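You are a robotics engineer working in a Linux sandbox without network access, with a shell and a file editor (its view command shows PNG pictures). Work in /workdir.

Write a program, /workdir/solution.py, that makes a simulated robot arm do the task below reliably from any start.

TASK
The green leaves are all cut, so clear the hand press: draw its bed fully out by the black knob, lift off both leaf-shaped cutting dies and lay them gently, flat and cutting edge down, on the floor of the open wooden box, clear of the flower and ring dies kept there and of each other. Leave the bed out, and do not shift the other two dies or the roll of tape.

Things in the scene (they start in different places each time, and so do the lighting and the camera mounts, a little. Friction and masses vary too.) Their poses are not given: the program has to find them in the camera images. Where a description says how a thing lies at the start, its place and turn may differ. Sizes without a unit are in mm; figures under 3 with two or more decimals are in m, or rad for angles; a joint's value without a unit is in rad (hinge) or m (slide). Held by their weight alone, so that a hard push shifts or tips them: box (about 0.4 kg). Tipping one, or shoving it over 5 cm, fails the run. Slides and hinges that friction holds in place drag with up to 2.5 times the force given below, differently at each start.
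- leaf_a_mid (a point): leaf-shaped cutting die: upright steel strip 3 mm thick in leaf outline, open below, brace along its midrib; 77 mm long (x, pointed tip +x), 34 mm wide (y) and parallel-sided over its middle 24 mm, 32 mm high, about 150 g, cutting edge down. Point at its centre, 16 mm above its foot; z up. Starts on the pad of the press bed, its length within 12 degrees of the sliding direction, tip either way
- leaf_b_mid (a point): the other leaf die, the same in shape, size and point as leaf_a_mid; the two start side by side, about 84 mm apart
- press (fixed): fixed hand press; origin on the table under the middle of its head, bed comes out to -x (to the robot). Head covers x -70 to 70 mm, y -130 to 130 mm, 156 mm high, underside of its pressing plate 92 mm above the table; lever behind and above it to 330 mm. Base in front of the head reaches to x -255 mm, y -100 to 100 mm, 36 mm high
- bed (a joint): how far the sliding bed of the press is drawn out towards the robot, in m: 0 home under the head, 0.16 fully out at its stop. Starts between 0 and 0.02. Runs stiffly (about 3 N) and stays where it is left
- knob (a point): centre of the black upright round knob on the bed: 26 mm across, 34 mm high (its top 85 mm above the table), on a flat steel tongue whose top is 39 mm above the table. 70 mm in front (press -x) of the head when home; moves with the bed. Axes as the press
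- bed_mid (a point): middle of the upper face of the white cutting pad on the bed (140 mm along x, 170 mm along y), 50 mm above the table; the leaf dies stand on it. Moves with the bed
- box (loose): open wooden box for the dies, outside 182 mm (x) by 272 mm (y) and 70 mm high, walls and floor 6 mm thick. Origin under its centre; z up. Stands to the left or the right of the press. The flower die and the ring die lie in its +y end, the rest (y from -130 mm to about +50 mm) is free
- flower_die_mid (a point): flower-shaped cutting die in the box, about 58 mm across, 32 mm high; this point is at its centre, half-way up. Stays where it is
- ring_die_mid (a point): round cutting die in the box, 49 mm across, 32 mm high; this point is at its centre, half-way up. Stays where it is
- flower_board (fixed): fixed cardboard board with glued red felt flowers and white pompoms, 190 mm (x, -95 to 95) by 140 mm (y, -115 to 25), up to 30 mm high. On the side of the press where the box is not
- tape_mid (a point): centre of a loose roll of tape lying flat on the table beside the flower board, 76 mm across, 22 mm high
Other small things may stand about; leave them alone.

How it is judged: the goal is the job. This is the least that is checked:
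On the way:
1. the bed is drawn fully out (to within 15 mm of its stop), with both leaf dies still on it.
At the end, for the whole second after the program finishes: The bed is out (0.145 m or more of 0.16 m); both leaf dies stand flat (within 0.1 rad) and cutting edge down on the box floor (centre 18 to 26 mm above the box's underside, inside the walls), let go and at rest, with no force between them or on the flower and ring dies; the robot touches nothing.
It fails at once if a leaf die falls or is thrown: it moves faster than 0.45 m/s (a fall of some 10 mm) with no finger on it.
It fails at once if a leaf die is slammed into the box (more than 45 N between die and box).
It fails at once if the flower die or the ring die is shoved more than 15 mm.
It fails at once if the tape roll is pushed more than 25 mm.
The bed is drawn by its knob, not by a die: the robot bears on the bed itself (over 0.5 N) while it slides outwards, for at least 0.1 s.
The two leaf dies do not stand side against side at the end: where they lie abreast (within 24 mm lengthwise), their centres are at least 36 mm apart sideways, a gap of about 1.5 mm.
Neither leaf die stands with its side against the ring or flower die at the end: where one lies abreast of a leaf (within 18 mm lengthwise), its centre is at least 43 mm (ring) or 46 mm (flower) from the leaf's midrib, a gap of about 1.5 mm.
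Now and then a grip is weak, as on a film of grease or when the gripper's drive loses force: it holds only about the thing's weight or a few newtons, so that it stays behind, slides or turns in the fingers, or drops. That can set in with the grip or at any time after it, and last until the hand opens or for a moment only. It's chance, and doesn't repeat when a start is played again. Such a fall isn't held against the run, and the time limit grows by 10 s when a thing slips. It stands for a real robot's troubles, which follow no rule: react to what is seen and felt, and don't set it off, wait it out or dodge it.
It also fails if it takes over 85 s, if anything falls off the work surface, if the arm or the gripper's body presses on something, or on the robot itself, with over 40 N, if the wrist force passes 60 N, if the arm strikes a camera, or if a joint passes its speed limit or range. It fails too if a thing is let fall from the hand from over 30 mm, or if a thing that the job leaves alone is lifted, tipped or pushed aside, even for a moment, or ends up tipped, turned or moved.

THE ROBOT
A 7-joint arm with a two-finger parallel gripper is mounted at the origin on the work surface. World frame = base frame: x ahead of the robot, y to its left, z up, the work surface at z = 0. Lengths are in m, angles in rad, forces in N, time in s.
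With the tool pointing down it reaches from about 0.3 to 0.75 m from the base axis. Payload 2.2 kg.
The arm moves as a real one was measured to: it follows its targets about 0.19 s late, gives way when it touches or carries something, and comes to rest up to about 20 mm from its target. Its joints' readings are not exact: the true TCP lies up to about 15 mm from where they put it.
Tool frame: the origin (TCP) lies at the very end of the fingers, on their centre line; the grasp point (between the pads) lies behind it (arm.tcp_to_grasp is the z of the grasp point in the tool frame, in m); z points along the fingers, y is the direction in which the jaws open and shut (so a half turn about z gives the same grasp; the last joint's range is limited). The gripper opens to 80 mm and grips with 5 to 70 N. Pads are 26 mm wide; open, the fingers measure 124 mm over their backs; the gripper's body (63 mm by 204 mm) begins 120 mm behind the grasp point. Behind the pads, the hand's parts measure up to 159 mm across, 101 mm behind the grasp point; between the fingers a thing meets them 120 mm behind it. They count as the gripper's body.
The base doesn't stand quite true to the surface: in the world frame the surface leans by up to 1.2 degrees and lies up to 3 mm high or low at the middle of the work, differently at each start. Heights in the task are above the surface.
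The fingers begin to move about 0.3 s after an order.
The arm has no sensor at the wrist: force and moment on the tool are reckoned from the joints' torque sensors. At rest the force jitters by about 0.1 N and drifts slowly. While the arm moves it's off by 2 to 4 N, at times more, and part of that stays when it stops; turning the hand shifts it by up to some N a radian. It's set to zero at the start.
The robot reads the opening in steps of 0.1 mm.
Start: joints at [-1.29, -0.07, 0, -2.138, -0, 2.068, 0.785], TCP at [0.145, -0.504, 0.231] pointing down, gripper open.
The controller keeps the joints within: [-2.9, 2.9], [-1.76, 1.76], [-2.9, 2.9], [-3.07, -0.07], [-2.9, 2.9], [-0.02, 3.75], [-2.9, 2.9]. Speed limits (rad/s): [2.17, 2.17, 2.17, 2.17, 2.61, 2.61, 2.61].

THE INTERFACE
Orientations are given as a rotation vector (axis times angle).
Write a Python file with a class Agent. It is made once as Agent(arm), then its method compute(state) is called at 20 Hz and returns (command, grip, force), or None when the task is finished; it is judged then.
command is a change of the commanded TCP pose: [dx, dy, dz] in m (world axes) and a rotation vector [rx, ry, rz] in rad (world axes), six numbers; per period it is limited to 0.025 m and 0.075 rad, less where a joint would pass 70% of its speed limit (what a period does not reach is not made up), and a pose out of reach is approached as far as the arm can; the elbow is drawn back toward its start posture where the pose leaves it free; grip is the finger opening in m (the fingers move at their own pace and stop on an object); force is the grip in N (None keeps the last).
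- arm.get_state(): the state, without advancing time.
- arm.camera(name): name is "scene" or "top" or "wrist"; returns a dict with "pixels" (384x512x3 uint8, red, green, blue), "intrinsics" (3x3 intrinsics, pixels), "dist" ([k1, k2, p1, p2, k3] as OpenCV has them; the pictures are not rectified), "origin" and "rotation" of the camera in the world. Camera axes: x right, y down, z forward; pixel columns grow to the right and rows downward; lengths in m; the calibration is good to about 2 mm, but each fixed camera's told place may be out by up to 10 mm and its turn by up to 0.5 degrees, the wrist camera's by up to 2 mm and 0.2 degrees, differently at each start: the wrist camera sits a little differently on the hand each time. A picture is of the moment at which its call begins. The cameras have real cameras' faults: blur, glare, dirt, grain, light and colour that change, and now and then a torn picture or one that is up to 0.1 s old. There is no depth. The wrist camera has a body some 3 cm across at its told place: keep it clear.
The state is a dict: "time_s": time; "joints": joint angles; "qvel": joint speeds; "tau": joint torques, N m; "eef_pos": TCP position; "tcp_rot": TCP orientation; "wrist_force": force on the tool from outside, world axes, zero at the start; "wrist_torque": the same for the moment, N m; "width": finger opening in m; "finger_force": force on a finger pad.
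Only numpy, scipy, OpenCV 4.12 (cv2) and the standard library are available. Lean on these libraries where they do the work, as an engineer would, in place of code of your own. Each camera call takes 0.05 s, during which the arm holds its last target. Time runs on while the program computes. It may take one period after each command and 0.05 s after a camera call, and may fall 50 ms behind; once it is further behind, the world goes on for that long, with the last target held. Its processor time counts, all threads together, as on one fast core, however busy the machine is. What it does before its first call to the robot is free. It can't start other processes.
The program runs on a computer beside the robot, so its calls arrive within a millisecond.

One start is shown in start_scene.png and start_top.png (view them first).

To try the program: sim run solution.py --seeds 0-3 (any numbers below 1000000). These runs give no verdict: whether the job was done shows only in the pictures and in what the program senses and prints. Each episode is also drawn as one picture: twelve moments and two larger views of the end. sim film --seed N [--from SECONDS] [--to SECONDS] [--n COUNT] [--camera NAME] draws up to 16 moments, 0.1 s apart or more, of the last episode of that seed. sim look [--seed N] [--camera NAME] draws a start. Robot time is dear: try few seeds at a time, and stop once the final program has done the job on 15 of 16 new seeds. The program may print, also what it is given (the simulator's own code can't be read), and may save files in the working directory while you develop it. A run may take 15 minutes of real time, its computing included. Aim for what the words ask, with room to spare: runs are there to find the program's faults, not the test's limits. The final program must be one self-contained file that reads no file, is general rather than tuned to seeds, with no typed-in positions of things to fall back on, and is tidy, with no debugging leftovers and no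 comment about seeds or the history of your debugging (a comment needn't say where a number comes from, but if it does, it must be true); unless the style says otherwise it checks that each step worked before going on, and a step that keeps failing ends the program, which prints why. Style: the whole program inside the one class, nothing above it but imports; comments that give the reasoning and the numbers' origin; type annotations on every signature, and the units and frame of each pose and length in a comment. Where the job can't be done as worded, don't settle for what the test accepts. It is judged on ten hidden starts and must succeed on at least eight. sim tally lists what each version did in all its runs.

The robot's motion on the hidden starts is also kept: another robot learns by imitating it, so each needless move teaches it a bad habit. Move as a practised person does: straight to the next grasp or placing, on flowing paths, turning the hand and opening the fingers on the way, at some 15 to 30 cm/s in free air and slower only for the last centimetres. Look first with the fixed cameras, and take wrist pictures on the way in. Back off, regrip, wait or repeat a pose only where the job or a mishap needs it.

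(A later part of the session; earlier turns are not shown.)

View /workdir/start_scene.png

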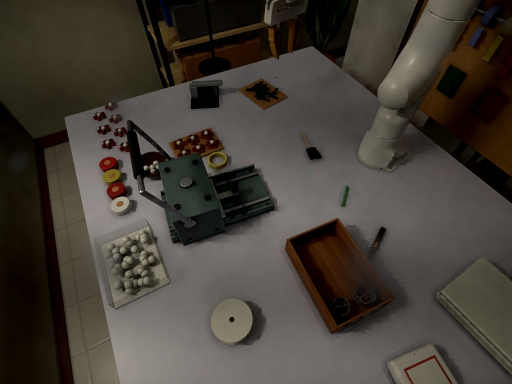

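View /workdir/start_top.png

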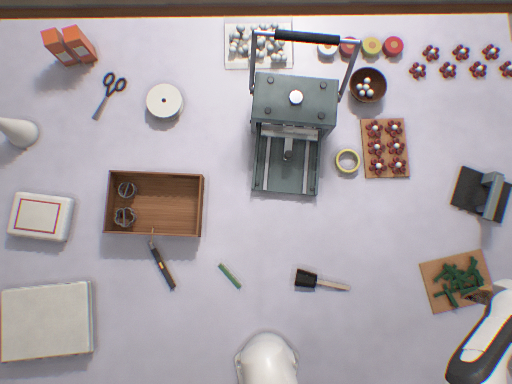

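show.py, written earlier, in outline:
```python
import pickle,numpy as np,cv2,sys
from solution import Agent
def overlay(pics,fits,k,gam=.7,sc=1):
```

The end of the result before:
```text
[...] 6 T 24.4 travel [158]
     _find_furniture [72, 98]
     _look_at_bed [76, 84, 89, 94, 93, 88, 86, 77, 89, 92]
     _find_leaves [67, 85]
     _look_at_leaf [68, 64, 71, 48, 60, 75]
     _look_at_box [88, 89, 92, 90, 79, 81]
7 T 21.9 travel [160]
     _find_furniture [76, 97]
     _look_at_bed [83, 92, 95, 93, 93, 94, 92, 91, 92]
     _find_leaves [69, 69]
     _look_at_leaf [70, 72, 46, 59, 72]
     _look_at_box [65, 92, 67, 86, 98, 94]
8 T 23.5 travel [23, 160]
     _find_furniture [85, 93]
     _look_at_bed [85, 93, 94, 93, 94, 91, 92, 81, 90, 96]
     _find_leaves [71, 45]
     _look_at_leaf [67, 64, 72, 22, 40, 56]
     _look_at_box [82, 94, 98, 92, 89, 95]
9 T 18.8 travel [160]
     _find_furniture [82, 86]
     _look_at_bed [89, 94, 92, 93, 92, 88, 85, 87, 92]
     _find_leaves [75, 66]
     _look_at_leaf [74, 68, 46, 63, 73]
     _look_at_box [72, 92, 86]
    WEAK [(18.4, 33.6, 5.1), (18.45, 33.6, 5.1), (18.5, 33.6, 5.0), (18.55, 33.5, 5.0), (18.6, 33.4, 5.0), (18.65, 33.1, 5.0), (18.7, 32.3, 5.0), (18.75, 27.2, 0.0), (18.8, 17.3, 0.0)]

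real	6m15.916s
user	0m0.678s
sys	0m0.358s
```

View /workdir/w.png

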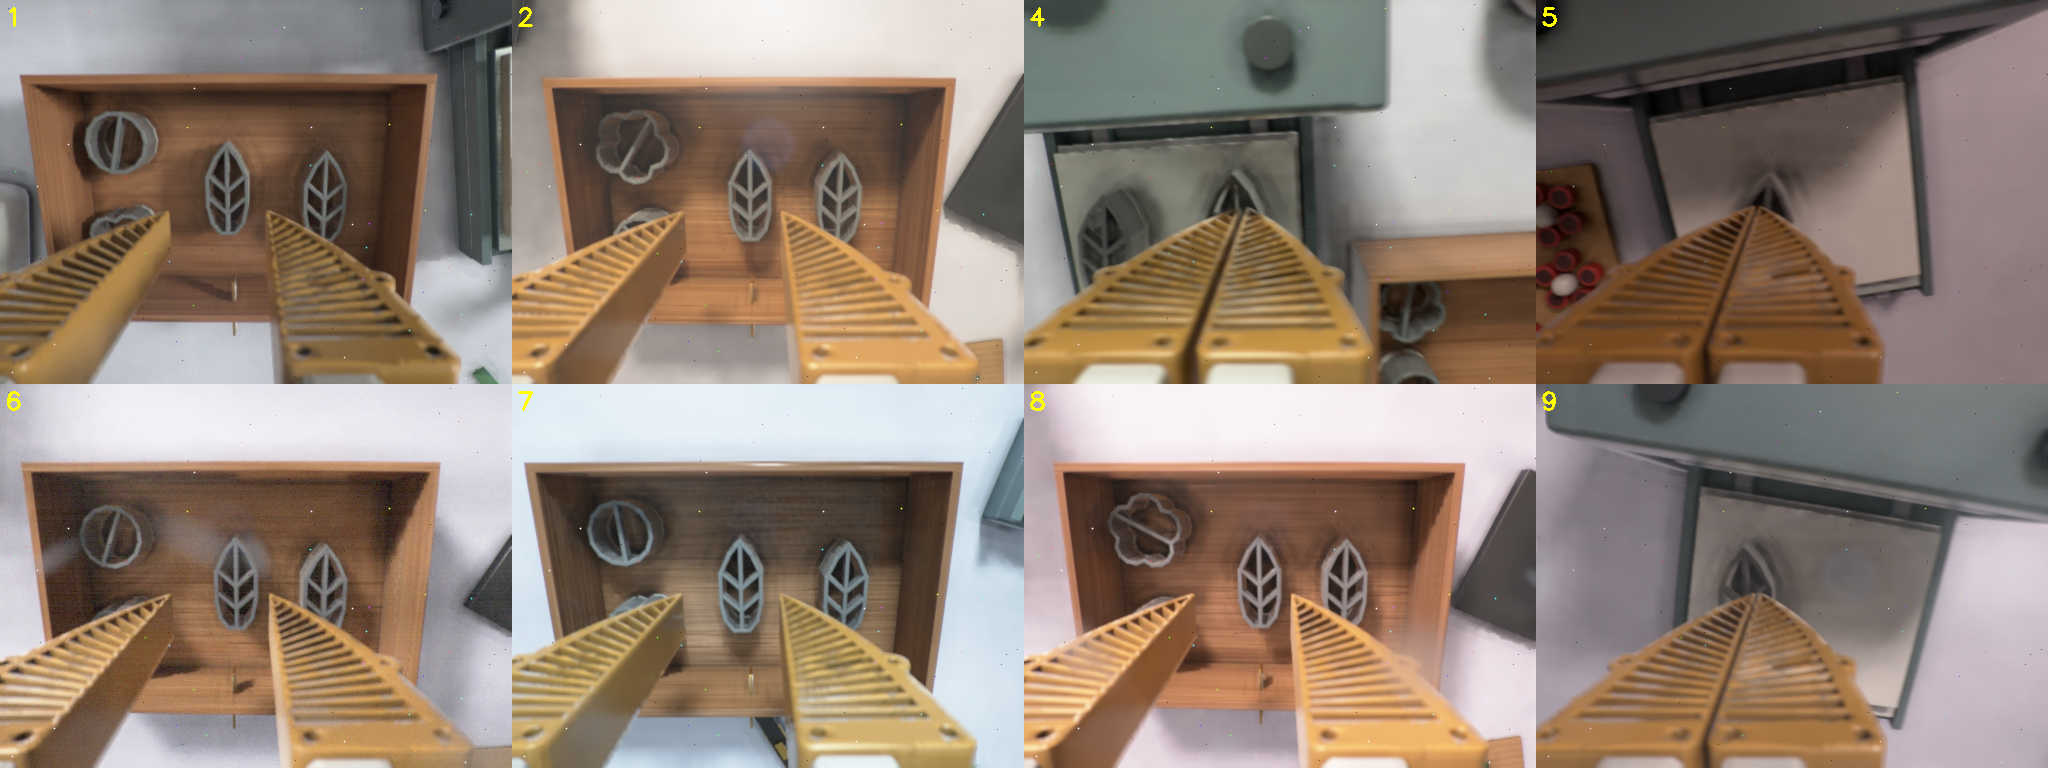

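```bash
cd /workdir; python3 show.py 4 L 8.9 11; python3 show.py 5 L 18.3 20;python3 show.py 9 L 17.7 20; python3 show.py 8 f; python3 show.py 1 L 11.5 14
```

```bash
cd /workdir; python3 show.py 8 x
```

View /workdir/w.png

```text
8.90 [588.6 -70.6  89.2] e [ 4.7 -0.9 -5.1] tr [ 6.7 -2.7 -0.3] F [ 5.6 -1.2  2.2] 0 56.0 0.0 _move_die/_close
8.95 [589.5 -71.1  83.1] e [ 3.9 -0.4 -4.4] tr [ 7.2 -2.8 -0.4] F [ 5.1 -1.9  1.8] 0 56.0 0.0 _move_die/_close
9.00 [590.3 -71.6  77.4] e [ 3.   0.  -3.5] tr [ 7.5 -2.8 -0.5] F [ 5.2 -1.2  0.6] 0 56.0 0.0 _move_die/_close
9.05 [591.2 -71.9  72.3] e [ 2.1  0.4 -2.4] tr [ 7.8 -2.7 -0.7] F [ 4.6 -1.7  0.9] 0 56.0 0.0 _move_die/_close
9.10 [592.  -72.2  67.9] e [ 1.3  0.6 -1.2] tr [ 8.  -2.6 -0.8] F [ 5.2 -1.5  1.4] 0 56.0 0.0 _move_die/_close
9.15 [592.8 -72.3  64.5] e [0.5 0.7 0. ] tr [ 8.  -2.6 -0.8] F [ 5.3 -0.5  1.7] 0 56.0 0.0 _move_die/_close
9.20 [593.5 -72.3  62.1] e [-0.2  0.7  1.3] tr [ 8.  -2.5 -0.6] F [ 4.6 -0.4  1.6] 0 53.8 0.0 _move_die/_close
9.25 [594.2 -72.2  60.8] e [-0.8  0.6  2.5] tr [ 7.9 -2.4 -0.3] F [ 4.7 -0.5  1.7] 0 49.8 0.0 _move_die/_close
9.30 [594.8 -72.1  60.3] e [-1.5  0.5  2.9] tr [ 7.9 -2.4 -0.3] F [ 4.3 -0.9  1.5] 0 45.2 0.0 _move_die/_close
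9.35 [595.5 -72.   60.4] e [-2.1  0.4  2.8] tr [ 7.9 -2.4 -0.3] F [ 4.  -0.9  2. ] 0 40.3 0.0 _move_die/_close
9.40 [596.1 -71.8  60.6] e [-2.8  0.2  2.6] tr [ 7.9 -2.4 -0.3] F [ 4.1 -0.7  1.3] 0 35.3 0.1 _move_die/_close
9.45 [596.4 -71.7  60.6] e [-3.1  0.1  2.6] tr [ 7.9 -2.4 -0.3] F [ 3.4 -1.1  1.6] 0 32.5 20.0 _move_die/_wait
9.50 [596.4 -71.7  60.6] e [-3.1  0.1  2.6] tr [ 7.9 -2.4 -0.3] F [ 3.6 -0.9  1.3] 0 32.5 20.0 _move_die/_wait
9.55 [596.4 -71.7  60.6] e [-3.1  0.1  2.6] tr [ 7.9 -2.4 -0.3] F [ 3.7 -0.8  1.3] 0 32.5 20.0 _move_die/_wait
9.60 [596.4 -71.7  60.6] e [-3.1  0.1  2.6] tr [ 7.9 -2.4 -0.3] F [ 3.6 -0.8  1.3] 0 32.5 20.0 _move_die/_wait
9.65 [596.5 -71.7  60.7] e [-3.2  0.2  2.9] tr [ 7.9 -2.4 -0.3] F [ 4.1 -0.9  1.9] 0 32.9 14.5 _move_die/_wait
9.70 [596.7 -71.8  60.9] e [-3.4  0.2  4.3] tr [ 7.9 -2.4 -0.3] F [ 3.9 -1.1  0.7] 0 32.9 13.7 _move_die/_wait
9.75 [597.  -71.9  61.3] e [-3.6  0.4  6.5] tr [ 7.9 -2.4 -0.3] F [ 3.9 -1.  -0.3] 0 32.9 13.6 _move_die/_wait
9.80 [597.5 -72.   62.3] e [-4.2  0.5  9.2] tr [ 7.9 -2.4 -0.3] F [ 4.3 -1.4 -0.9] 0 32.9 13.5 _move_die/_wait
9.85 [598.5 -72.2  64.2] e [-5.2  0.6 11.7] tr [ 7.2 -2.3 -0.2] F [ 4.2 -1.  -1.7] 0 32.8 13.5 _move_die/_approach
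9.90 [600.  -72.4  67.2] e [-6.7  0.8 13.8] tr [ 6.4 -2.2 -0. ] F [ 3.8 -1.  -1.6] 0 32.5 13.5 _move_die/_approach
9.95 [601.4 -72.5  71.1] e [-8.1  1.  15.2] tr [ 5.5 -2.   0.1] F [ 4.5 -0.7 -2.1] 0 32.2 13.5 _move_die/_approach
10.00 [602.2 -72.7  75.9] e [-8.9  1.2 15.9] tr [ 4.8 -1.9  0.3] F [ 5.1 -0.5 -2.6] 0 31.8 13.5 _move_die/_approach
10.05 [602.5 -73.   81.1] e [-9.4  1.1 15.8] tr [ 4.2 -1.7  0.5] F [ 4.4  0.7 -3. ] 0 31.2 13.5 _move_die/_approach
10.10 [602.2 -73.8  86.6] e [-10.    0.4  15. ] tr [ 3.7 -1.5  0.6] F [ 5.2  1.2 -2.6] 0 29.5 13.5 _move_die/_approach
10.15 [601.6 -75.4  92.2] e [-10.8  -0.6  13.5] tr [ 3.7 -1.5  0.6] F [ 4.6 -0.  -0.3] 0 21.0 0.0 
18.30 [555.2 168.8  72.9] e [ 6.1  1.8 -3.6] tr [ 7.5  1.5 -0.9] F [-1.5 -3.1  1.2] 0 56.0 0.0 _move_die/_close
18.35 [555.5 169.1  69.1] e [ 5.6  1.5 -2.5] tr [ 8.2  1.7 -1.1] F [-1.4 -2.4  1.5] 0 56.0 0.0 _move_die/_close
18.40 [556.1 169.4  65.9] e [ 5.   1.2 -1.2] tr [ 8.9  1.9 -1.3] F [-1.8 -2.8  1.4] 0 56.0 0.0 _move_die/_close
18.45 [556.8 169.7  63.6] e [4.2 0.9 0.4] tr [ 9.4  2.  -1.2] F [-1.3 -2.8  0.8] 0 53.8 0.0 _move_die/_close
18.50 [557.7 169.9  62.1] e [3.4 0.7 1.8] tr [ 9.8  2.1 -1. ] F [-1.6 -3.1  0.9] 0 49.8 0.0 _move_die/_close
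18.55 [558.6 170.1  61.4] e [2.4 0.5 2.6] tr [ 9.8  2.1 -1. ] F [-1.7 -2.9  1. ] 0 45.2 0.0 _move_die/_close
18.60 [559.6 170.2  61.2] e [1.4 0.4 2.7] tr [ 9.8  2.1 -1. ] F [-1.8 -2.6  1.1] 0 40.3 0.0 _move_die/_close
18.65 [560.4 170.2  61.3] e [0.6 0.4 2.6] tr [ 9.8  2.1 -1. ] F [-2.6 -2.6  1. ] 0 35.3 0.0 _move_die/_close
18.70 [561.1 170.2  61.5] e [-0.   0.4  2.4] tr [ 9.8  2.1 -1. ] F [-2.5 -2.5 -0.2] 0 32.6 20.0 _move_die/_wait
18.75 [561.3 170.   61.5] e [-0.2  0.6  2.4] tr [ 9.8  2.1 -1. ] F [-2.7 -2.8  0.1] 0 32.6 20.0 _move_die/_wait
18.80 [561.4 169.9  61.4] e [-0.4  0.7  2.5] tr [ 9.8  2.1 -1. ] F [-2.8 -2.9  0.7] 0 32.6 20.0 _move_die/_wait
18.85 [561.6 169.8  61.5] e [-0.5  0.8  2.4] tr [ 9.8  2.1 -1. ] F [-2.7 -2.8  0.1] 0 32.6 20.0 _move_die/_wait
18.90 [561.8 169.9  61.6] e [-0.8  0.8  2.6] tr [ 9.8  2.1 -1. ] F [-2.8 -2.9  0.6] 0 33.5 6.4 _move_die/_wait
18.95 [562.4 169.9  62. ] e [-1.4  0.7  3.4] tr [ 9.8  2.1 -1. ] F [-2.8 -2.9  0.4] 0 33.6 5.0 _move_die/_wait
19.00 [563.2 170.   62.6] e [-2.2  0.6  4.9] tr [ 9.8  2.1 -1. ] F [-3.2 -3.1 -0.1] 0 33.6 4.8 _move_die/_wait
19.05 [564.5 170.2  63.5] e [-3.4  0.4  6.8] tr [ 9.8  2.1 -1. ] F [-3.4 -3.2 -0.3] 0 33.6 4.8 _move_die/_wait
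19.10 [566.1 170.4  64.9] e [-5.   0.2  8.8] tr [ 9.2  2.1 -0.7] F [-3.  -3.4 -1.1] 0 33.6 4.8 _move_die/_approach
19.15 [567.9 170.7  66.8] e [-6.9 -0.1 10.7] tr [ 8.3  2.1 -0.5] F [-3.4 -3.1 -1.1] 0 33.5 4.8 _move_die/_approach
19.20 [569.7 170.9  69.4] e [-8.7 -0.3 12.3] tr [ 7.4  2.  -0.2] F [-3.2 -2.5 -0.7] 0 33.4 4.8 _move_die/_approach
19.25 [571.1 170.8  72.6] e [-10.   -0.2  13.3] tr [6.5 1.9 0.1] F [-2.9 -2.2 -0.7] 0 33.3 4.8 _move_die/_approach
19.30 [571.8 170.3  76.2] e [-10.9  -0.   13.7] tr [5.7 1.8 0.4] F [-1.6 -2.1 -1. ] 0 33.1 4.8 _move_die/_approach
19.35 [572.1 169.3  80.1] e [-11.4  -0.3  13.4] tr [5.1 1.6 0.5] F [-1.  -1.3 -1.5] 0 32.6 4.8 _move_die/_approach
19.40 [572.2 167.6  84.2] e [-12.   -1.1  12.4] tr [4.5 1.5 0.6] F [-1.1 -1.5 -0.8] 0 31.8 4.8 _move_die/_approach
19.45 [572.4 165.4  88.2] e [-12.8  -2.3  10.8] tr [4.  1.3 0.7] F [-0.4 -1.1  0.4] 0 27.6 0.8 _move_die/_approach
19.50 [572.6 162.4  91.8] e [-13.8  -3.7   8.7] tr [4.  1.3 0.7] F [-0.2 -2.2 -0.1] 0 17.6 0.0 
17.70 [536.5  66.2  71.4] e [ 3.5  0.1 -4.3] tr [ 4.   0.1 -1.1] F [-2.1  3.2  1.4] 0 56.0 0.0 _move_die/_close
17.75 [536.7  66.   67.3] e [ 3.2  0.3 -3. ] tr [ 4.4  0.1 -1.4] F [-1.8  3.5  1.5] 0 56.0 0.0 _move_die/_close
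17.80 [536.8  65.8  64. ] e [ 3.1  0.4 -1.5] tr [ 4.8  0.2 -1.6] F [-2.6  3.6  1.6] 0 56.0 0.0 _move_die/_close
17.85 [536.9  65.7  61.5] e [3.  0.5 0.1] tr [ 5.2  0.3 -1.6] F [-2.8  3.3  0.9] 0 53.8 0.0 _move_die/_close
17.90 [536.9  65.7  60. ] e [3.  0.6 1.6] tr [ 5.6  0.3 -1.4] F [-3.   3.4  0.9] 0 49.8 0.0 _move_die/_close
17.95 [537.1  65.6  59.1] e [2.9 0.6 2.4] tr [ 5.6  0.3 -1.4] F [-2.9  3.5  1. ] 0 45.2 0.0 _move_die/_close
18.00 [537.2  65.7  58.9] e [2.7 0.6 2.6] tr [ 5.6  0.3 -1.4] F [-2.9  3.6  1.4] 0 40.3 0.0 _move_die/_close
18.05 [537.5  65.8  59. ] e [2.5 0.5 2.6] tr [ 5.6  0.3 -1.4] F [-2.7  3.4  1.6] 0 35.3 0.0 _move_die/_close
18.10 [537.6  65.9  59. ] e [2.3 0.4 2.6] tr [ 5.6  0.3 -1.4] F [-3.3  3.3  1.9] 0 32.6 20.0 _move_die/_wait
18.15 [537.6  65.9  59. ] e [2.3 0.4 2.6] tr [ 5.6  0.3 -1.4] F [-3.6  3.4  2.3] 0 32.6 20.0 _move_die/_wait
18.20 [537.7  65.9  59. ] e [2.2 0.4 2.6] tr [ 5.6  0.3 -1.4] F [-3.6  3.5  2.1] 0 32.6 20.0 _move_die/_wait
18.25 [537.7  65.9  59. ] e [2.2 0.4 2.6] tr [ 5.6  0.3 -1.4] F [-3.4  3.5  1.4] 0 32.6 20.0 _move_die/_wait
18.30 [537.9  65.8  59.1] e [2.  0.4 2.9] tr [ 5.6  0.3 -1.4] F [-3.5  3.4  1.1] 0 33.5 6.6 _move_die/_wait
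18.35 [538.4  65.8  59.4] e [1.5 0.5 4.3] tr [ 5.6  0.3 -1.4] F [-3.6  3.6  0. ] 0 33.6 5.2 _move_die/_wait
18.40 [539.3  65.8  60. ] e [0.6 0.5 6.5] tr [ 5.6  0.3 -1.4] F [-3.8  3.1 -0.5] 0 33.6 5.1 _move_die/_wait
18.45 [540.7  65.8  61.3] e [-0.8  0.4  9. ] tr [ 5.6  0.3 -1.4] F [-4.   3.2 -1.4] 0 33.6 5.1 _move_die/_wait
18.50 [542.6  65.9  63.5] e [-2.7  0.4 11.6] tr [ 5.2  0.4 -1.2] F [-3.6  4.  -2.6] 0 33.6 5.0 _move_die/_approach
18.55 [544.4  65.8  66.6] e [-4.5  0.4 13.8] tr [ 4.7  0.4 -1. ] F [-2.6  4.1 -2.7] 0 33.5 5.0 _move_die/_approach
18.60 [545.7  65.7  70.7] e [-5.8  0.6 15.3] tr [ 4.   0.5 -0.7] F [-2.2  4.3 -3.3] 0 33.4 5.0 _move_die/_approach
18.65 [546.6  65.3  75.7] e [-6.7  0.9 16.1] tr [ 3.4  0.5 -0.5] F [-2.3  4.4 -4.1] 0 33.1 5.0 _move_die/_approach
18.70 [547.1  64.7  81.3] e [-7.2  1.3 16. ] tr [ 2.9  0.5 -0.2] F [-1.7  4.2 -4.3] 0 32.3 5.0 _move_die/_approach
18.75 [547.4  63.4  87.2] e [-7.5  1.1 15.1] tr [ 2.5  0.5 -0. ] F [-2.   4.4 -2.2] 0 27.2 0.0 _move_die/_approach
18.80 [547.6  61.2  93. ] e [-7.6  0.8 13.5] tr [ 2.5  0.5 -0. ] F [-2.   5.4 -1.6] 0 17.3 0.0 
0 0.00 _find_furniture [ 720.5  -64.2    0.2    0.     0.  -120.4] 0.85 trav 10
0 0.00 _find_furniture [ 462.  -416.1   -0.3    0.    -0.1  -23.6] 0.93 trav 10
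1 2.40 _look_at_bed [ 711.8  -60.5   -5.9   -0.6    0.2 -117.4] 0.86 trav 10
2 2.70 _look_at_bed [ 710.5  -64.4    1.2   -3.1    1.2 -125.2] 0.93 trav 10
3 3.00 _look_at_bed [ 710.8  -64.     3.1   -3.     1.2 -124.2] 0.95 trav 10
4 7.30 _look_at_bed [ 570.   -45.2    4.7   -3.7    2.  -122.1] 0.93 trav 160
4 7.30 _find_leaves [ 568.1  -86.    54.9   -3.7    2.  -220.1] 0.71 trav 160
4 7.30 _find_leaves [ 578.4   -2.5   54.5   -3.7    1.9 -176.8] 0.46 trav 160
5 7.50 _look_at_bed [ 570.   -45.6    4.5   -4.2    2.4 -122.2] 0.94 trav 160
5 7.50 _look_at_leaf [ 568.1  -86.6   54.7   -3.7    2.  -223.6] 0.67 trav 160
6 7.80 _look_at_bed [ 571.3  -46.6    4.2   -5.6    2.3 -125.5] 0.91 trav 160
6 7.80 _look_at_leaf [ 566.4  -86.8   54.4   -3.7    2.  -221.9] 0.65 trav 160
7 8.05 _look_at_bed [ 570.   -46.2    2.8   -7.1    3.2 -119.8] 0.93 trav 160
7 8.05 _look_at_leaf [ 566.6  -86.9   53.1   -3.7    2.  -214.4] 0.72 trav 160
8 11.15 _look_at_box [ 458.1 -421.5    3.1    1.1   -0.8  -25.4] 0.83 trav 160
9 11.45 _look_at_box [ 463.  -419.7    5.8    1.1    0.3  -21.2] 0.95 trav 160
10 11.70 _look_at_box [ 462.2 -419.8    6.5    0.9    0.5  -21. ] 0.98 trav 160
11 16.05 _look_at_bed [ 569.4  -48.8    2.7   -7.7    4.2 -122.5] 0.81 trav 160
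11 16.05 _look_at_leaf [ 591.3   -1.    52.4   -3.7    1.9 -298. ] 0.22 trav 160
12 16.35 _look_at_bed [ 570.1  -45.8    1.2   -7.9    7.9 -121. ] 0.90 trav 160
12 16.35 _look_at_leaf [ 587.8   -3.9   50.8   -3.7    1.9 -292.5] 0.41 trav 160
13 16.75 _look_at_bed [ 570.8  -45.5    4.4  -10.6    4.4 -125.6] 0.96 trav 160
13 16.75 _look_at_leaf [ 596.5   -5.7   53.9   -3.7    2.  -173.9] 0.57 trav 160
14 19.85 _look_at_box [ 464.4 -422.2    9.3    0.4    0.8  -25.4] 0.93 trav 160
15 20.15 _look_at_box [ 463.8 -420.3    7.    -0.2    0.3  -22.2] 0.89 trav 160
16 20.45 _look_at_box [ 463.3 -421.5    5.5   -0.2    3.   -22.1] 0.95 trav 160
slow [(0.0, 0.251), (2.4, 0.084), (7.45, 0.098), (7.5, 0.133), (11.15, 0.072)]
11.50 [464.4 303.4 103.7] e [ 9.2 -4.3  0.1] tr [3.2 0.3 0.6] F [ 2.5  6.  -0. ] 0 32.5 20.0 _move_die/_approach
11.55 [465.4 300.6 100.5] e [ 9.1 -2.6 -1. ] tr [3.5 0.1 0.5] F [2.8 6.2 0.1] 0 32.5 20.0 _move_die/_approach
11.60 [465.9 298.2  96.4] e [ 8.5  1.  -2. ] tr [3.8 0.2 0.5] F [ 2.5  6.2 -0.5] 0 32.5 20.0 _move_die/_approach
11.65 [466.1 296.8  91.7] e [ 8.1  4.2 -3. ] tr [4.1 0.4 0.4] F [ 2.7  5.1 -0.4] 0 32.5 20.0 _move_die/_approach
11.70 [466.5 296.7  86.3] e [ 7.5  6.7 -3.8] tr [4.5 0.9 0.3] F [ 2.   5.1 -0.9] 0 32.5 20.0 _move_die/_approach
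11.75 [466.9 297.4  80.3] e [ 6.8  8.2 -4.2] tr [5.1 1.7 0.2] F [ 2.5  5.9 -1.3] 0 32.5 20.0 _move_die/_approach
11.80 [467.2 298.8  73.8] e [ 6.3  9.  -4.3] tr [5.8 2.6 0.2] F [ 1.7  5.5 -1.3] 0 32.5 20.0 _move_die/_approach
11.85 [467.4 300.4  67. ] e [ 6.   8.9 -4. ] tr [6.6 3.6 0.1] F [ 1.7  4.5 -0.1] 0 32.5 20.0 _move_die/_approach
11.90 [467.5 301.9  60.1] e [ 5.8  7.9 -3.5] tr [7.3 4.6 0. ] F [ 2.3  5.2 -0.8] 0 32.5 20.0 _move_die/_approach
11.95 [467.7 303.4  53.4] e [ 5.6  6.5 -2.6] tr [ 8.   5.5 -0. ] F [ 2.7  5.2 -1. ] 0 32.5 20.0 _move_die/_approach
12.00 [468.  304.6  47.1] e [ 5.4  5.3 -1.7] tr [ 8.   5.5 -0. ] F [ 2.6  5.1 -1.3] 0 32.5 20.0 _move_die/_set_down/_wait
12.05 [468.4 305.8  41.4] e [ 5.   4.1 -0.6] tr [ 8.   5.5 -0. ] F [ 2.5  4.9 -0.8] 0 32.5 20.0 _move_die/_set_down/_wait
12.10 [468.9 306.8  36.5] e [4.4 3.2 0.5] tr [ 8.   5.5 -0. ] F [ 2.5  5.2 -0.9] 0 32.5 20.0 _move_die/_set_down/_wait
12.15 [469.3 307.6  32.5] e [4.  2.3 1.7] tr [ 8.   5.5 -0. ] F [ 2.5  5.3 -1. ] 0 32.5 20.0 _move_die/_set_down/_wait
12.20 [469.7 308.2  29.6] e [3.6 1.7 2.8] tr [ 8.   5.5 -0. ] F [ 2.4  5.8 -1.2] 0 32.5 20.0 _move_die/_set_down
12.25 [470.1 308.6  27.6] e [3.3 1.3 3.8] tr [ 8.   5.5 -0. ] F [ 2.1  5.9 -0.8] 0 32.5 20.0 _move_die/_set_down
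12.30 [470.5 308.8  26.4] e [2.8 1.1 4.5] tr [ 8.   5.5 -0. ] F [ 2.   5.8 -0. ] 0 32.5 20.0 _move_die/_set_down
12.35 [470.9 308.9  25.9] e [2.4 1.  4.3] tr [ 8.   5.5 -0. ] F [ 1.9  5.5 -0.2] 0 32.5 20.0 _move_die/_set_down
12.40 [471.4 308.9  25.6] e [2.  1.  3.7] tr [ 8.   5.5 -0. ] F [ 1.7  5.5 -0.1] 0 32.5 20.0 _move_die/_set_down
12.45 [471.7 308.9  25.5] e [1.6 1.  2.8] tr [ 8.   5.5 -0. ] F [1.5 5.6 0.3] 0 32.5 20.0 _move_die/_set_down
12.50 [472.  308.8  25.1] e [1.3 1.1 1.8] tr [ 8.   5.5 -0. ] F [1.3 5.8 0.6] 0 32.5 20.0 _move_die/_set_down
12.55 [472.2 308.8  24.6] e [1.1 1.1 1. ] tr [ 8.   5.5 -0. ] F [1.5 5.8 0.8] 0 32.5 20.0 _move_die/_set_down
12.60 [472.4 308.7  23.7] e [1.  1.2 0.3] tr [ 8.   5.5 -0. ] F [1.3 6.2 1. ] 0 32.5 20.0 _move_die/_set_down
12.65 [472.5 308.7  22.5] e [ 0.9  1.2 -0.1] tr [ 8.   5.5 -0. ] F [1.3 6.6 1.2] 0 32.5 20.0 _move_die/_set_down
12.70 [472.5 308.7  21.1] e [ 0.8  1.2 -0.4] tr [ 8.   5.5 -0. ] F [1.3 6.7 1.4] 0 32.5 20.0 _move_die/_set_down
12.75 [472.5 308.7  19.3] e [ 0.8  1.2 -0.4] tr [ 8.   5.5 -0. ] F [0.9 6.5 1.2] 0 32.5 20.0 _move_die/_set_down
12.80 [472.5 308.7  17.5] e [ 0.8  1.2 -0.3] tr [ 8.   5.5 -0. ] F [1.  6.6 0.7] 0 32.5 20.0 _move_die/_set_down
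12.85 [472.8 308.7  16.6] e [ 0.5  1.2 -6.8] tr [ 5.6  3.8 -0. ] F [-0.4  5.6  8.4] 50 32.5 20.0 _move_die/_release
12.90 [473.6 309.2  16.9] e [-0.3  0.7 -7.1] tr [ 3.9  2.7 -0. ] F [1.2 6.4 3.6] 50 32.5 20.0 _move_die/_release
12.95 [474.  309.4  16.8] e [-0.6  0.5 -7. ] tr [ 2.7  1.9 -0. ] F [0.2 6.  5.9] 50 32.5 20.0 _move_die/_release
13.00 [474.1 309.4  16.8] e [-0.7  0.5 -7. ] tr [ 1.9  1.3 -0. ] F [0.4 6.  5.6] 50 32.5 20.0 _move_die/_release
13.05 [474.1 309.4  16.8] e [-0.8  0.5 -6.7] tr [ 1.3  0.9 -0. ] F [0.2 6.2 5.8] 50 32.5 20.0 _move_die/_release
13.10 [474.1 309.4  16.8] e [-0.8  0.3 -5.6] tr [ 0.9  0.6 -0. ] F [0.2 6.3 5.7] 50 32.5 20.0 _move_die/_release
13.15 [474.1 309.4  16.8] e [-1.   0.  -3.9] tr [ 0.7  0.4 -0. ] F [0.1 6.4 5.6] 50 32.5 20.0 _move_die/_release
13.20 [474.1 309.3  16.8] e [-1.1 -0.2 -2.2] tr [ 0.5  0.3 -0. ] F [1.3 6.8 1.9] 50 34.8 0.0 _move_die/_release
13.25 [473.9 308.7  16.4] e [-1.   0.2 -0.5] tr [ 0.3  0.3 -0.1] F [1.9 7.3 1.7] 50 38.7 0.0 _move_die/_release
13.30 [473.6 307.7  16. ] e [-0.8  1.   0.6] tr [0.2 0.5 0. ] F [2.  7.5 1.6] 50 43.4 0.0 _move_die/_release
13.35 [473.4 306.8  15.5] e [-0.6  1.9  1.1] tr [0.2 0.7 0.1] F [2.3 7.3 1.6] 50 47.5 0.0 _move_die/_release
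13.40 [473.3 306.1  15.2] e [-0.5  2.6  1.5] tr [0.1 1.  0.1] F [2.3 7.  1.5] 50 49.1 0.0 _move_die/_release
13.45 [473.3 305.8  15.1] e [-0.5  3.   2.1] tr [0.  1.4 0.2] F [2.5 8.5 1.6] 50 49.7 0.6 _move_die/_release
13.50 [473.3 306.1  15.4] e [-0.5  2.6  3.9] tr [-0.   1.7  0.2] F [2.2 7.5 1.2] 50 49.9 0.0 _move_die/_release
13.55 [473.8 306.7  16.6] e [-1.   2.1  6.5] tr [-0.2  2.   0.2] F [ 2.3  7.1 -0.1] 50 49.9 0.0 _move_die/_release
13.60 [474.8 307.5  19. ] e [-2.   1.2  9.3] tr [-0.4  2.1  0.3] F [ 1.9  6.  -1.1] 50 50.0 0.0 _move_die/_release
13.65 [476.4 308.6  23. ] e [-3.6  0.2 11.9] tr [-0.9  2.2  0.3] F [ 2.4  6.3 -2. ] 50 50.0 0.0 _move_die/_release
13.70 [477.7 309.3  28.3] e [-4.9 -0.6 14.1] tr [-1.5  2.1  0.3] F [ 2.2  6.7 -2.6] 50 50.0 0.0 _move_die/_release
13.75 [478.3 309.5  35.1] e [-5.5 -0.8 15.8] tr [-2.2  2.   0.3] F [ 2.6  7.4 -2.5] 56 50.0 0.0 _move_die/_approach
13.80 [478.5 309.5  43.3] e [-5.7 -0.7 16.7] tr [-2.8  1.9  0.4] F [ 3.5  6.5 -3.4] 56 50.0 0.0 _move_die/_approach
13.85 [478.3 309.3  52.4] e [-5.5 -0.5 16.9] tr [-3.1  1.8  0.4] F [ 2.6  7.8 -3. ] 56 50.0 0.0 _move_die/_approach
13.90 [477.9 308.9  62.3] e [-5.1 -0.1 16.3] tr [-3.1  1.6  0.4] F [ 1.6  7.6 -2.8] 56 50.0 0.0 _move_die/_approach
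13.95 [477.4 308.1  72.4] e [-4.5  0.1 15.1] tr [-3.   1.5  0.4] F [ 1.4  7.5 -2.4] 56 50.0 0.0 _move_die/_approach
14.00 [477.1 306.8  82.4] e [-3.7 -0.3 13.6] tr [-2.8  1.4  0.5] F [ 2.1  7.3 -1.2] 56 50.0 0.0 _move_die/_approach
Traceback (most recent call last):
  File "/workdir/show.py", line 30, in <module>
    sheet([overlay(pics,fits,k) for k in range(len(pics)) if t0<=pics[k][1]['time_s']<=t1][:24])
    ~~~~~^^^^^^^^^^^^^^^^^^^^^^^^^^^^^^^^^^^^^^^^^^^^^^^^^^^^^^^^^^^^^^^^^^^^^^^^^^^^^^^^^^^^^^^
  File "/workdir/show.py", line 19, in sheet
    cv2.imwrite(f,np.vstack([np.hstack(ims[i:i+n]) for i in range(0,len(ims),n)]))
                  ~~~~~~~~~^^^^^^^^^^^^^^^^^^^^^^^^^^^^^^^^^^^^^^^^^^^^^^^^^^^^^^
ValueError: need at least one array to concatenate
```

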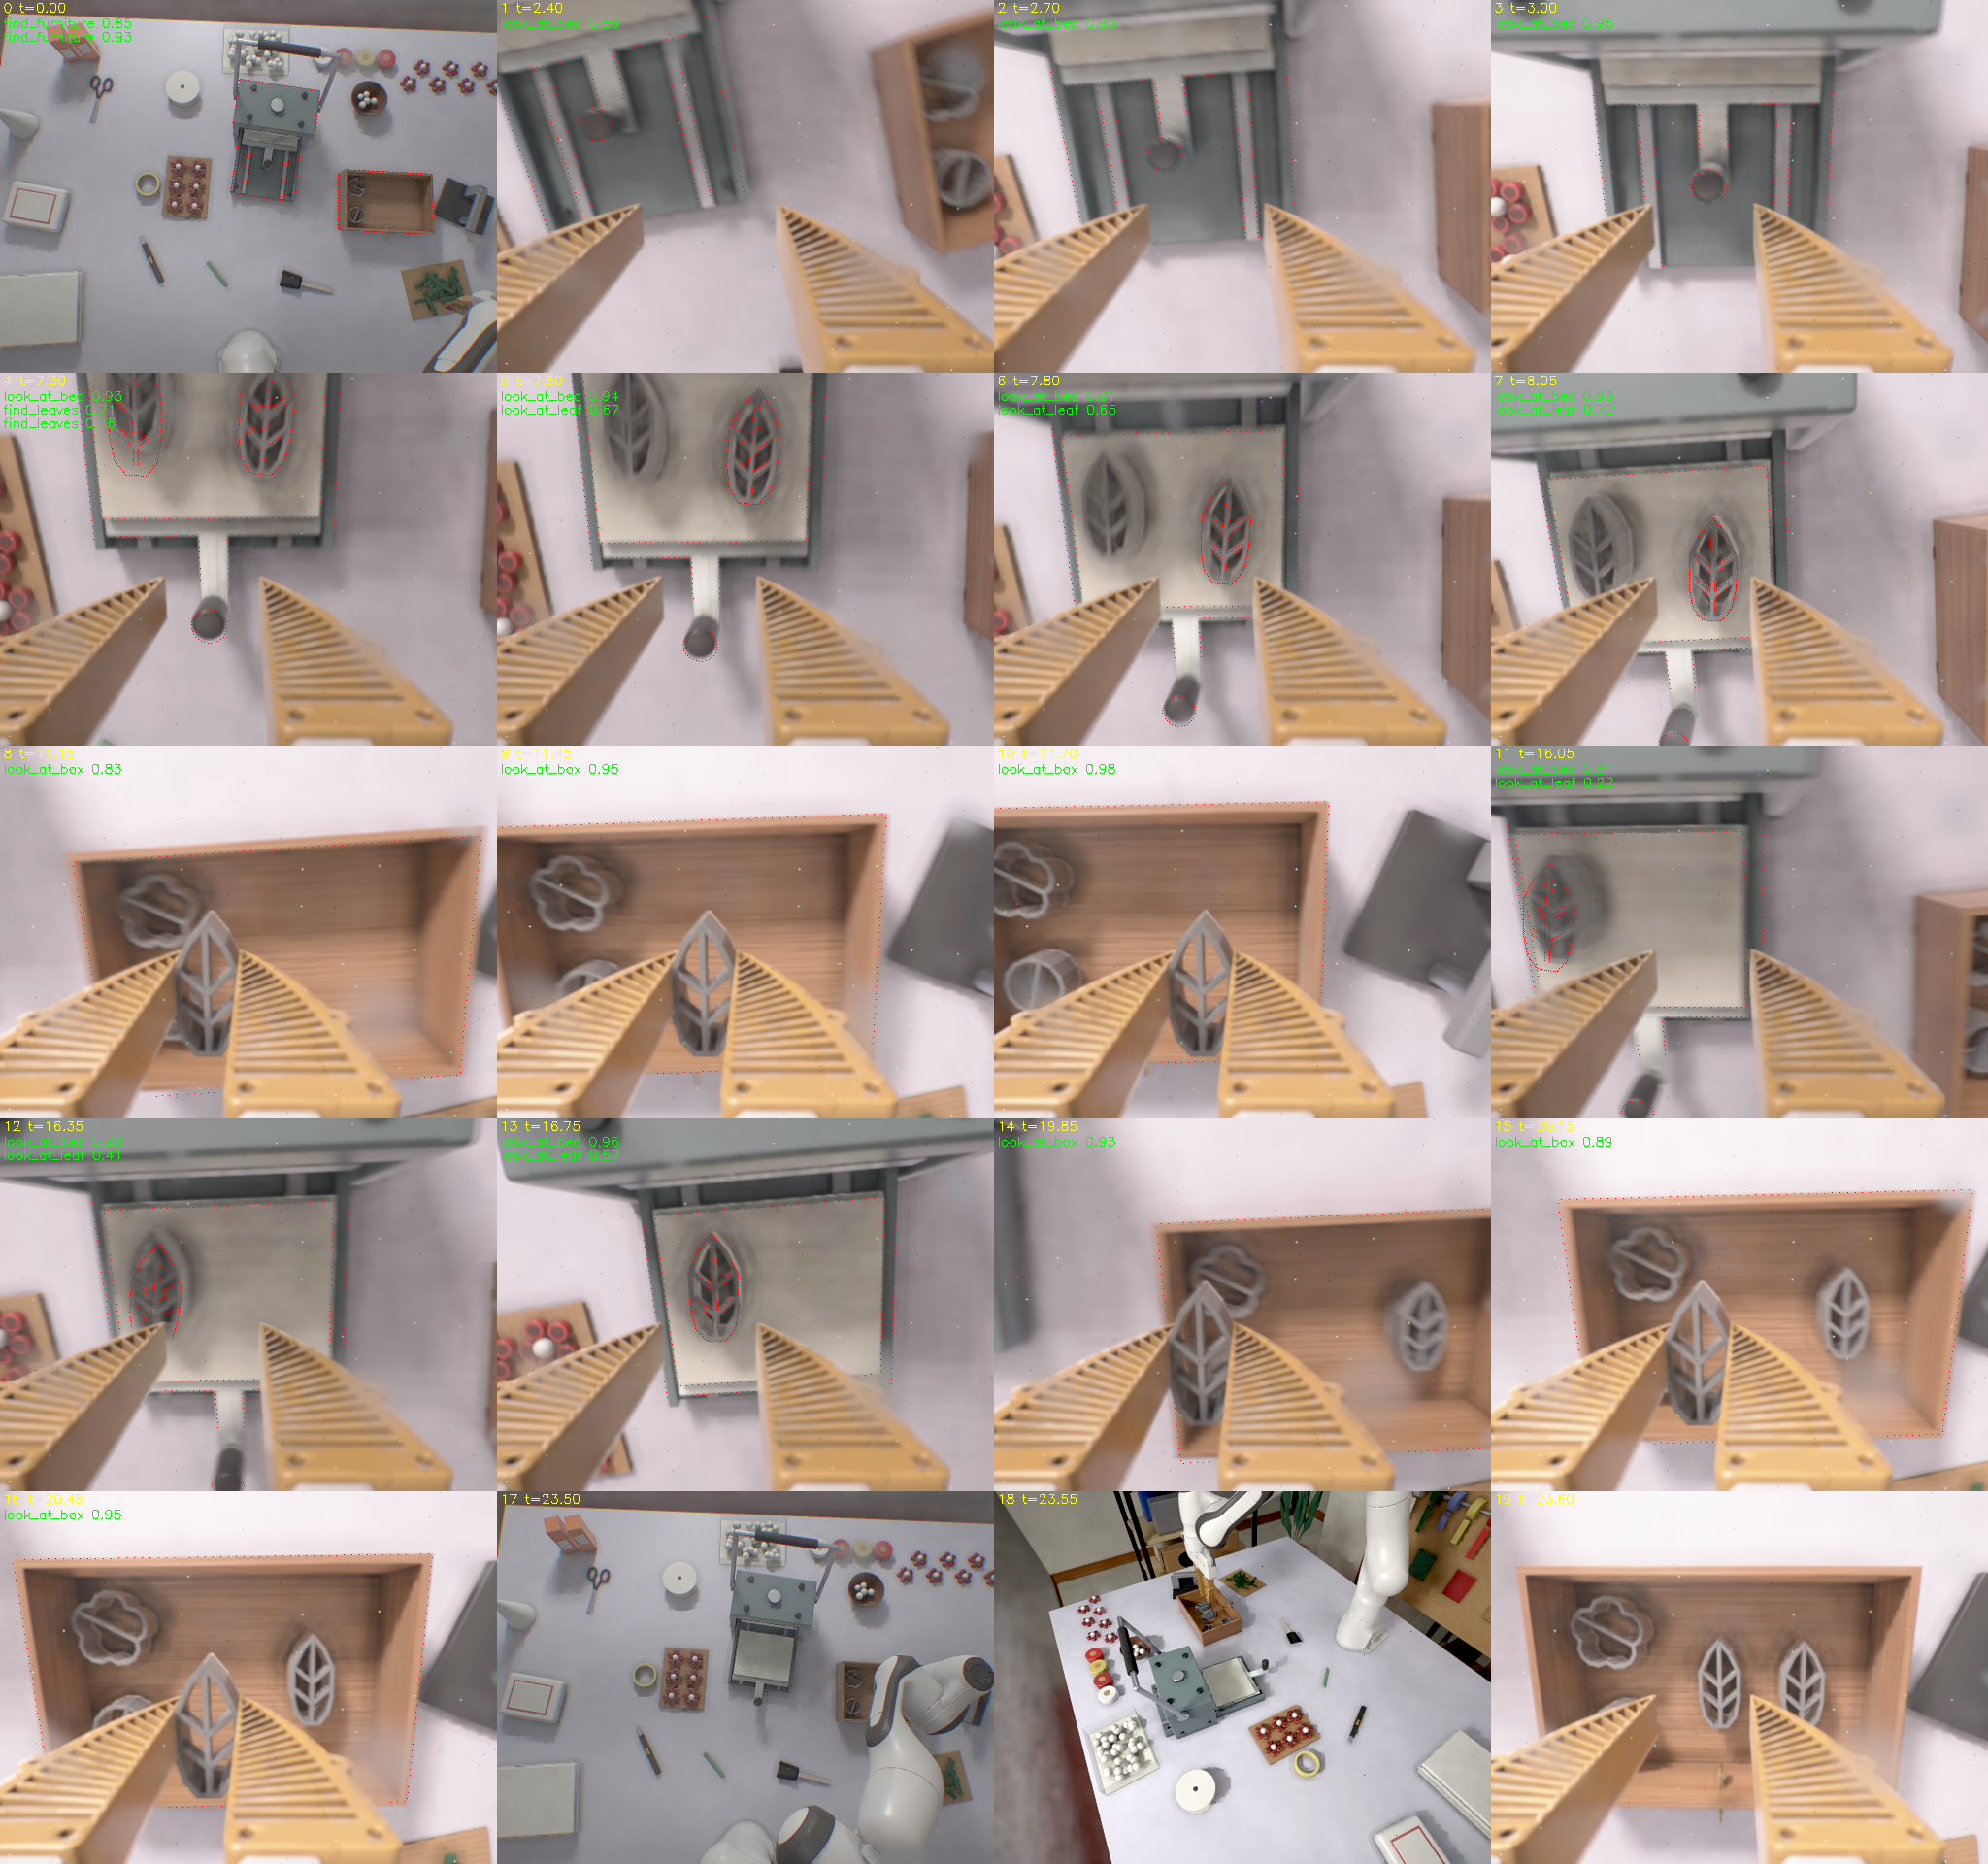

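```bash
cd /workdir; for s in 1 7 9 6; do python3 show.py $s f | grep -E "box|furn"; done; python3 - <<'E'
from show import *
ims=[]
for r in (1,7,9,6):
    log,pics,fits=pickle.load(open('data/r%s.pkl'%r,'rb'))
    ims+=[overlay(pics,fits,f[0]) for f in fits if 'box' in f[1]][:3]
    print(r,[ (round(l[0]['time_s'],2),(l[0]['eef_pos']*1e3).round(1)) for i,l in enumerate(log) if i and l[4]>0 and log[i-1][4]==0],[ (l[0]['eef_pos']*1e3).round(1) for i,l in enumerate(log) if i and 'close' in log[i-1][5] and 'close' not in l[5]])
sheet(ims,3)
E
```

View /workdir/w.png

```text
0 0.00 _find_furniture [657.4 128.9   0.1  -0.    0.  175. ] 0.73 trav 10
0 0.00 _find_furniture [458.4 393.1  -0.4  -0.   -0.1 -21.8] 0.94 trav 10
8 10.90 _look_at_box [475.5 365.7   5.3  -0.1  -0.1 -14.7] 0.55 trav 160
9 11.25 _look_at_box [474.2 377.9   5.7  -0.4  -0.1 -13. ] 0.63 trav 160
13 18.20 _look_at_box [474.2 385.    3.9  -0.2  -0.2 -14.4] 0.79 trav 160
14 18.50 _look_at_box [474.6 382.7   4.5  -0.3  -0.3 -12.7] 0.97 trav 160
15 18.75 _look_at_box [475.  383.3   5.4  -1.   -4.2 -14.1] 0.97 trav 160
0 0.00 _find_furniture [ 712.7  -21.7    0.3    0.     0.  -259.2] 0.76 trav 10
0 0.00 _find_furniture [440.8 332.   -0.6  -0.   -0.1  18.3] 0.97 trav 10
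7 10.85 _look_at_box [435.4 336.7 -12.4  -0.1  -0.2  20.5] 0.65 trav 160
8 11.15 _look_at_box [449.7 336.1  -4.9  -0.3  -0.2  18.4] 0.93 trav 160
9 11.40 _look_at_box [452.4 330.1  -2.4  -0.3  -0.2  16.7] 0.68 trav 160
13 18.35 _look_at_box [446.7 337.1  -2.3  -0.3  -0.2  19.8] 0.86 trav 160
14 18.65 _look_at_box [451.3 334.4  -2.2  -0.3  -0.6  17.4] 0.98 trav 160
15 19.00 _look_at_box [452.4 338.9  -0.3  -1.   -3.3  15.4] 0.95 trav 160
0 0.00 _find_furniture [694.5  35.9  -0.   -0.    0.   43.2] 0.82 trav 10
0 0.00 _find_furniture [ 547.7 -392.9   -0.2    0.    -0.    89. ] 0.87 trav 10
7 11.45 _look_at_box [ 541.1 -415.7    0.6   -1.4   -1.5   86.9] 0.73 trav 160
8 11.75 _look_at_box [ 545.6 -412.7    0.8   -1.7   -2.3   86.4] 0.93 trav 160
9 12.05 _look_at_box [ 544.8 -410.9    0.8   -2.    -2.8   86.7] 0.87 trav 160
0 0.00 _find_furniture [679.1  65.8   0.2  -0.    0.1 -28.5] 0.72 trav 10
0 0.00 _find_furniture [ 438.5 -378.7   -0.1    0.     0.    90.8] 0.98 trav 10
8 11.90 _look_at_box [ 436.7 -389.1    1.1   -0.6    3.2   87.5] 0.88 trav 160
9 12.20 _look_at_box [ 435.8 -387.2    1.1   -1.3    4.7   87. ] 0.90 trav 160
10 12.50 _look_at_box [ 435.5 -385.9    1.8   -1.4    4.9   83.5] 0.92 trav 160
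14 20.90 _look_at_box [ 437.3 -384.6    3.6   -1.7    5.2   87.3] 0.90 trav 160
15 21.20 _look_at_box [ 437.  -383.2    2.3   -6.6    5.7   83.1] 0.79 trav 160
16 21.50 _look_at_box [ 442.2 -387.3    3.2   -6.6    7.4   88.2] 0.81 trav 160
1 [(6.5, array([383.1,  64.2,  58.5])), (12.85, array([472.8, 308.7,  16.6])), (20.4, array([476.3, 386.9,  15.4]))] [array([526.5,  87.5,  56.6]), array([519.5, 129.3,  60.2]), array([535.3,  42.8,  58.5])]
7 [(6.45, array([440.2,  51.1,  56. ])), (12.85, array([451.5, 262.2,  19.3])), (20.4, array([454.2, 343.9,  22.8]))] [array([590.9,  10. ,  57.3]), array([578.8,  61. ,  62.1]), array([567.7, -28.9,  66.2])]
9 [(6.35, array([400.2,  17.6,  57. ])), (13.55, array([ 553.6, -479.1,   19.7]))] [array([554.7,  22.4,  55.3]), array([526.8, -24.4,  58.7]), array([537.6,  65.9,  59. ])]
6 [(6.5, array([394.8,  75.6,  61.4])), (13.95, array([ 444.5, -453.9,   19.6])), (23.0, array([ 443.8, -383.1,   18.9]))] [array([542.7,  69.5,  59.7]), array([544. ,  22.1,  62.6]), array([552.6, 111.8,  63. ])]
```

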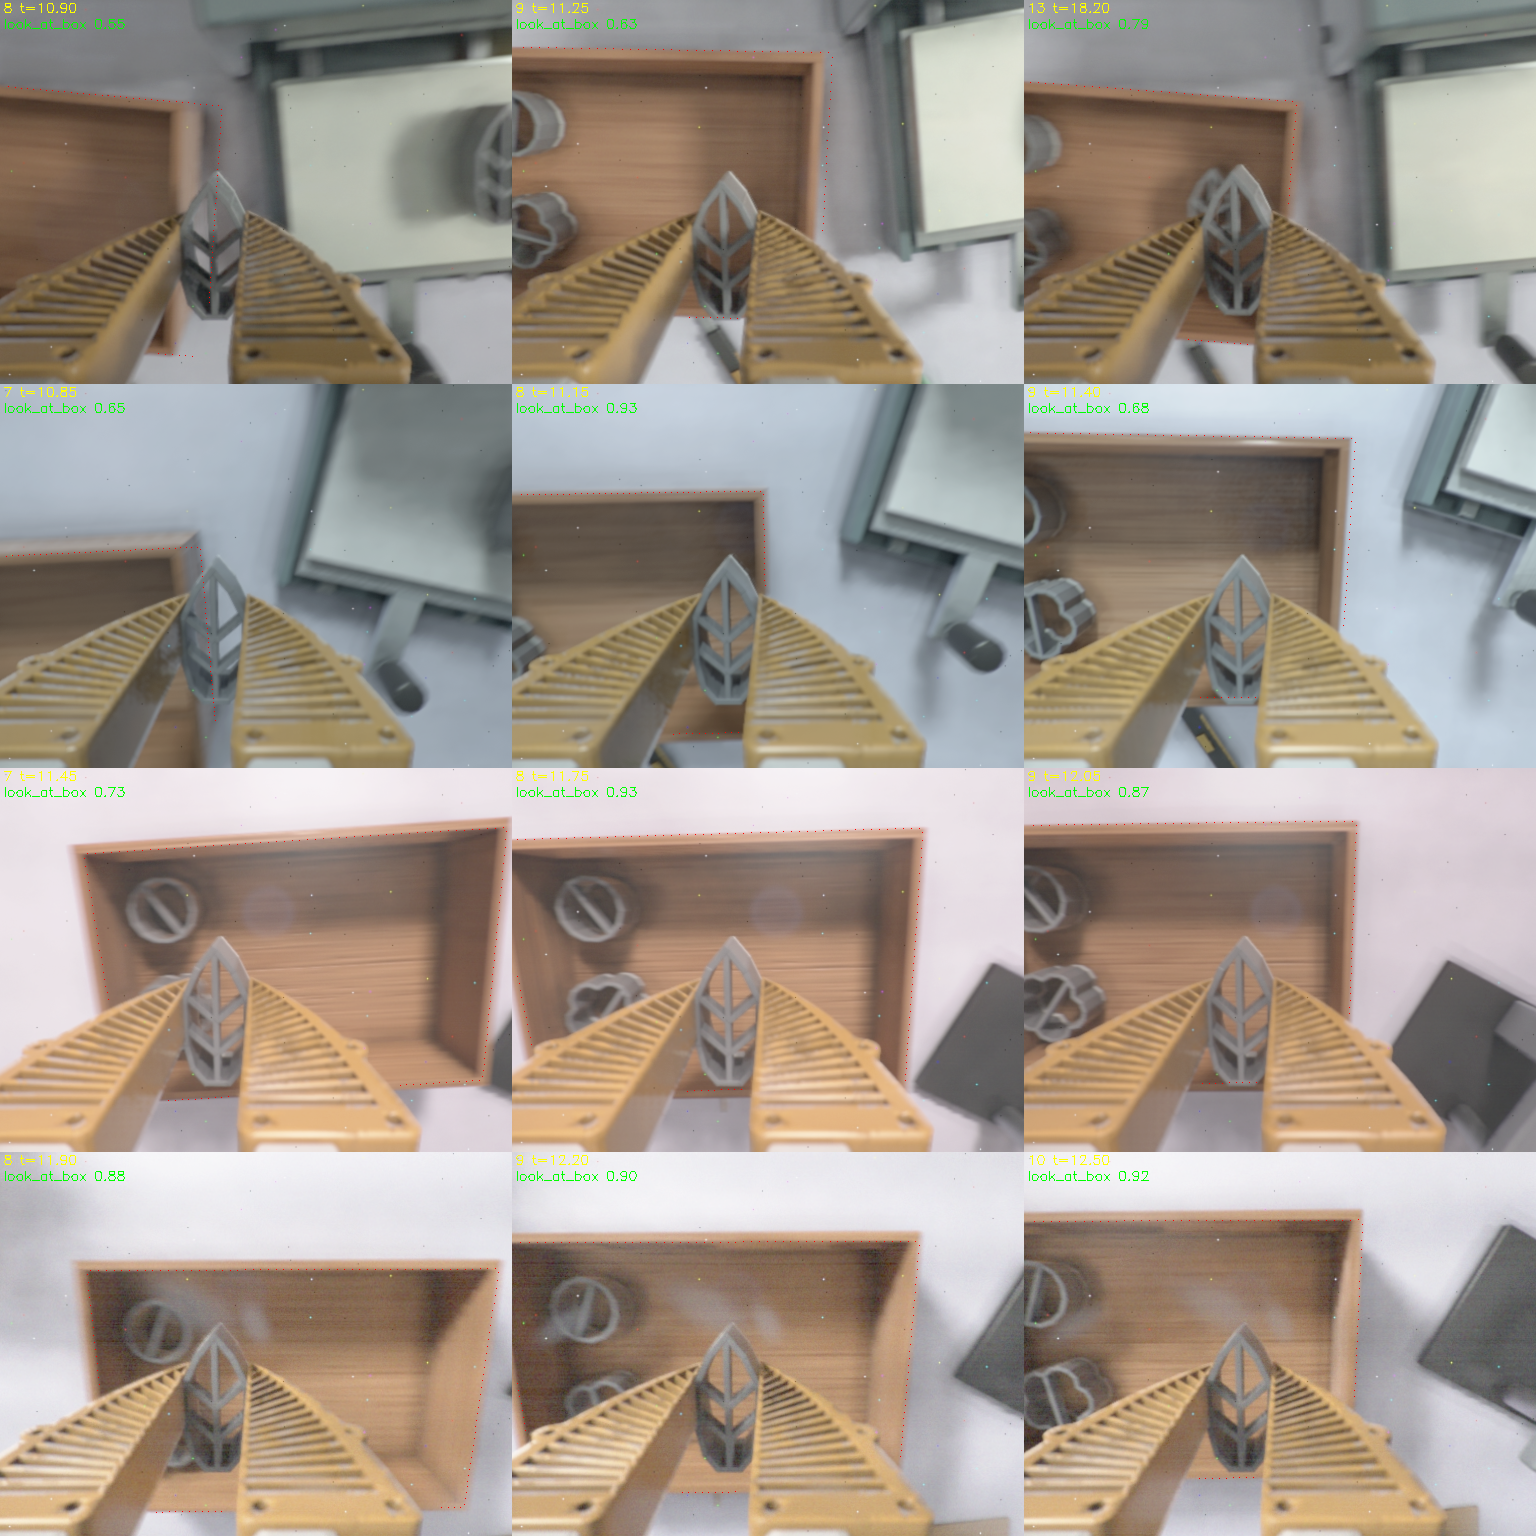

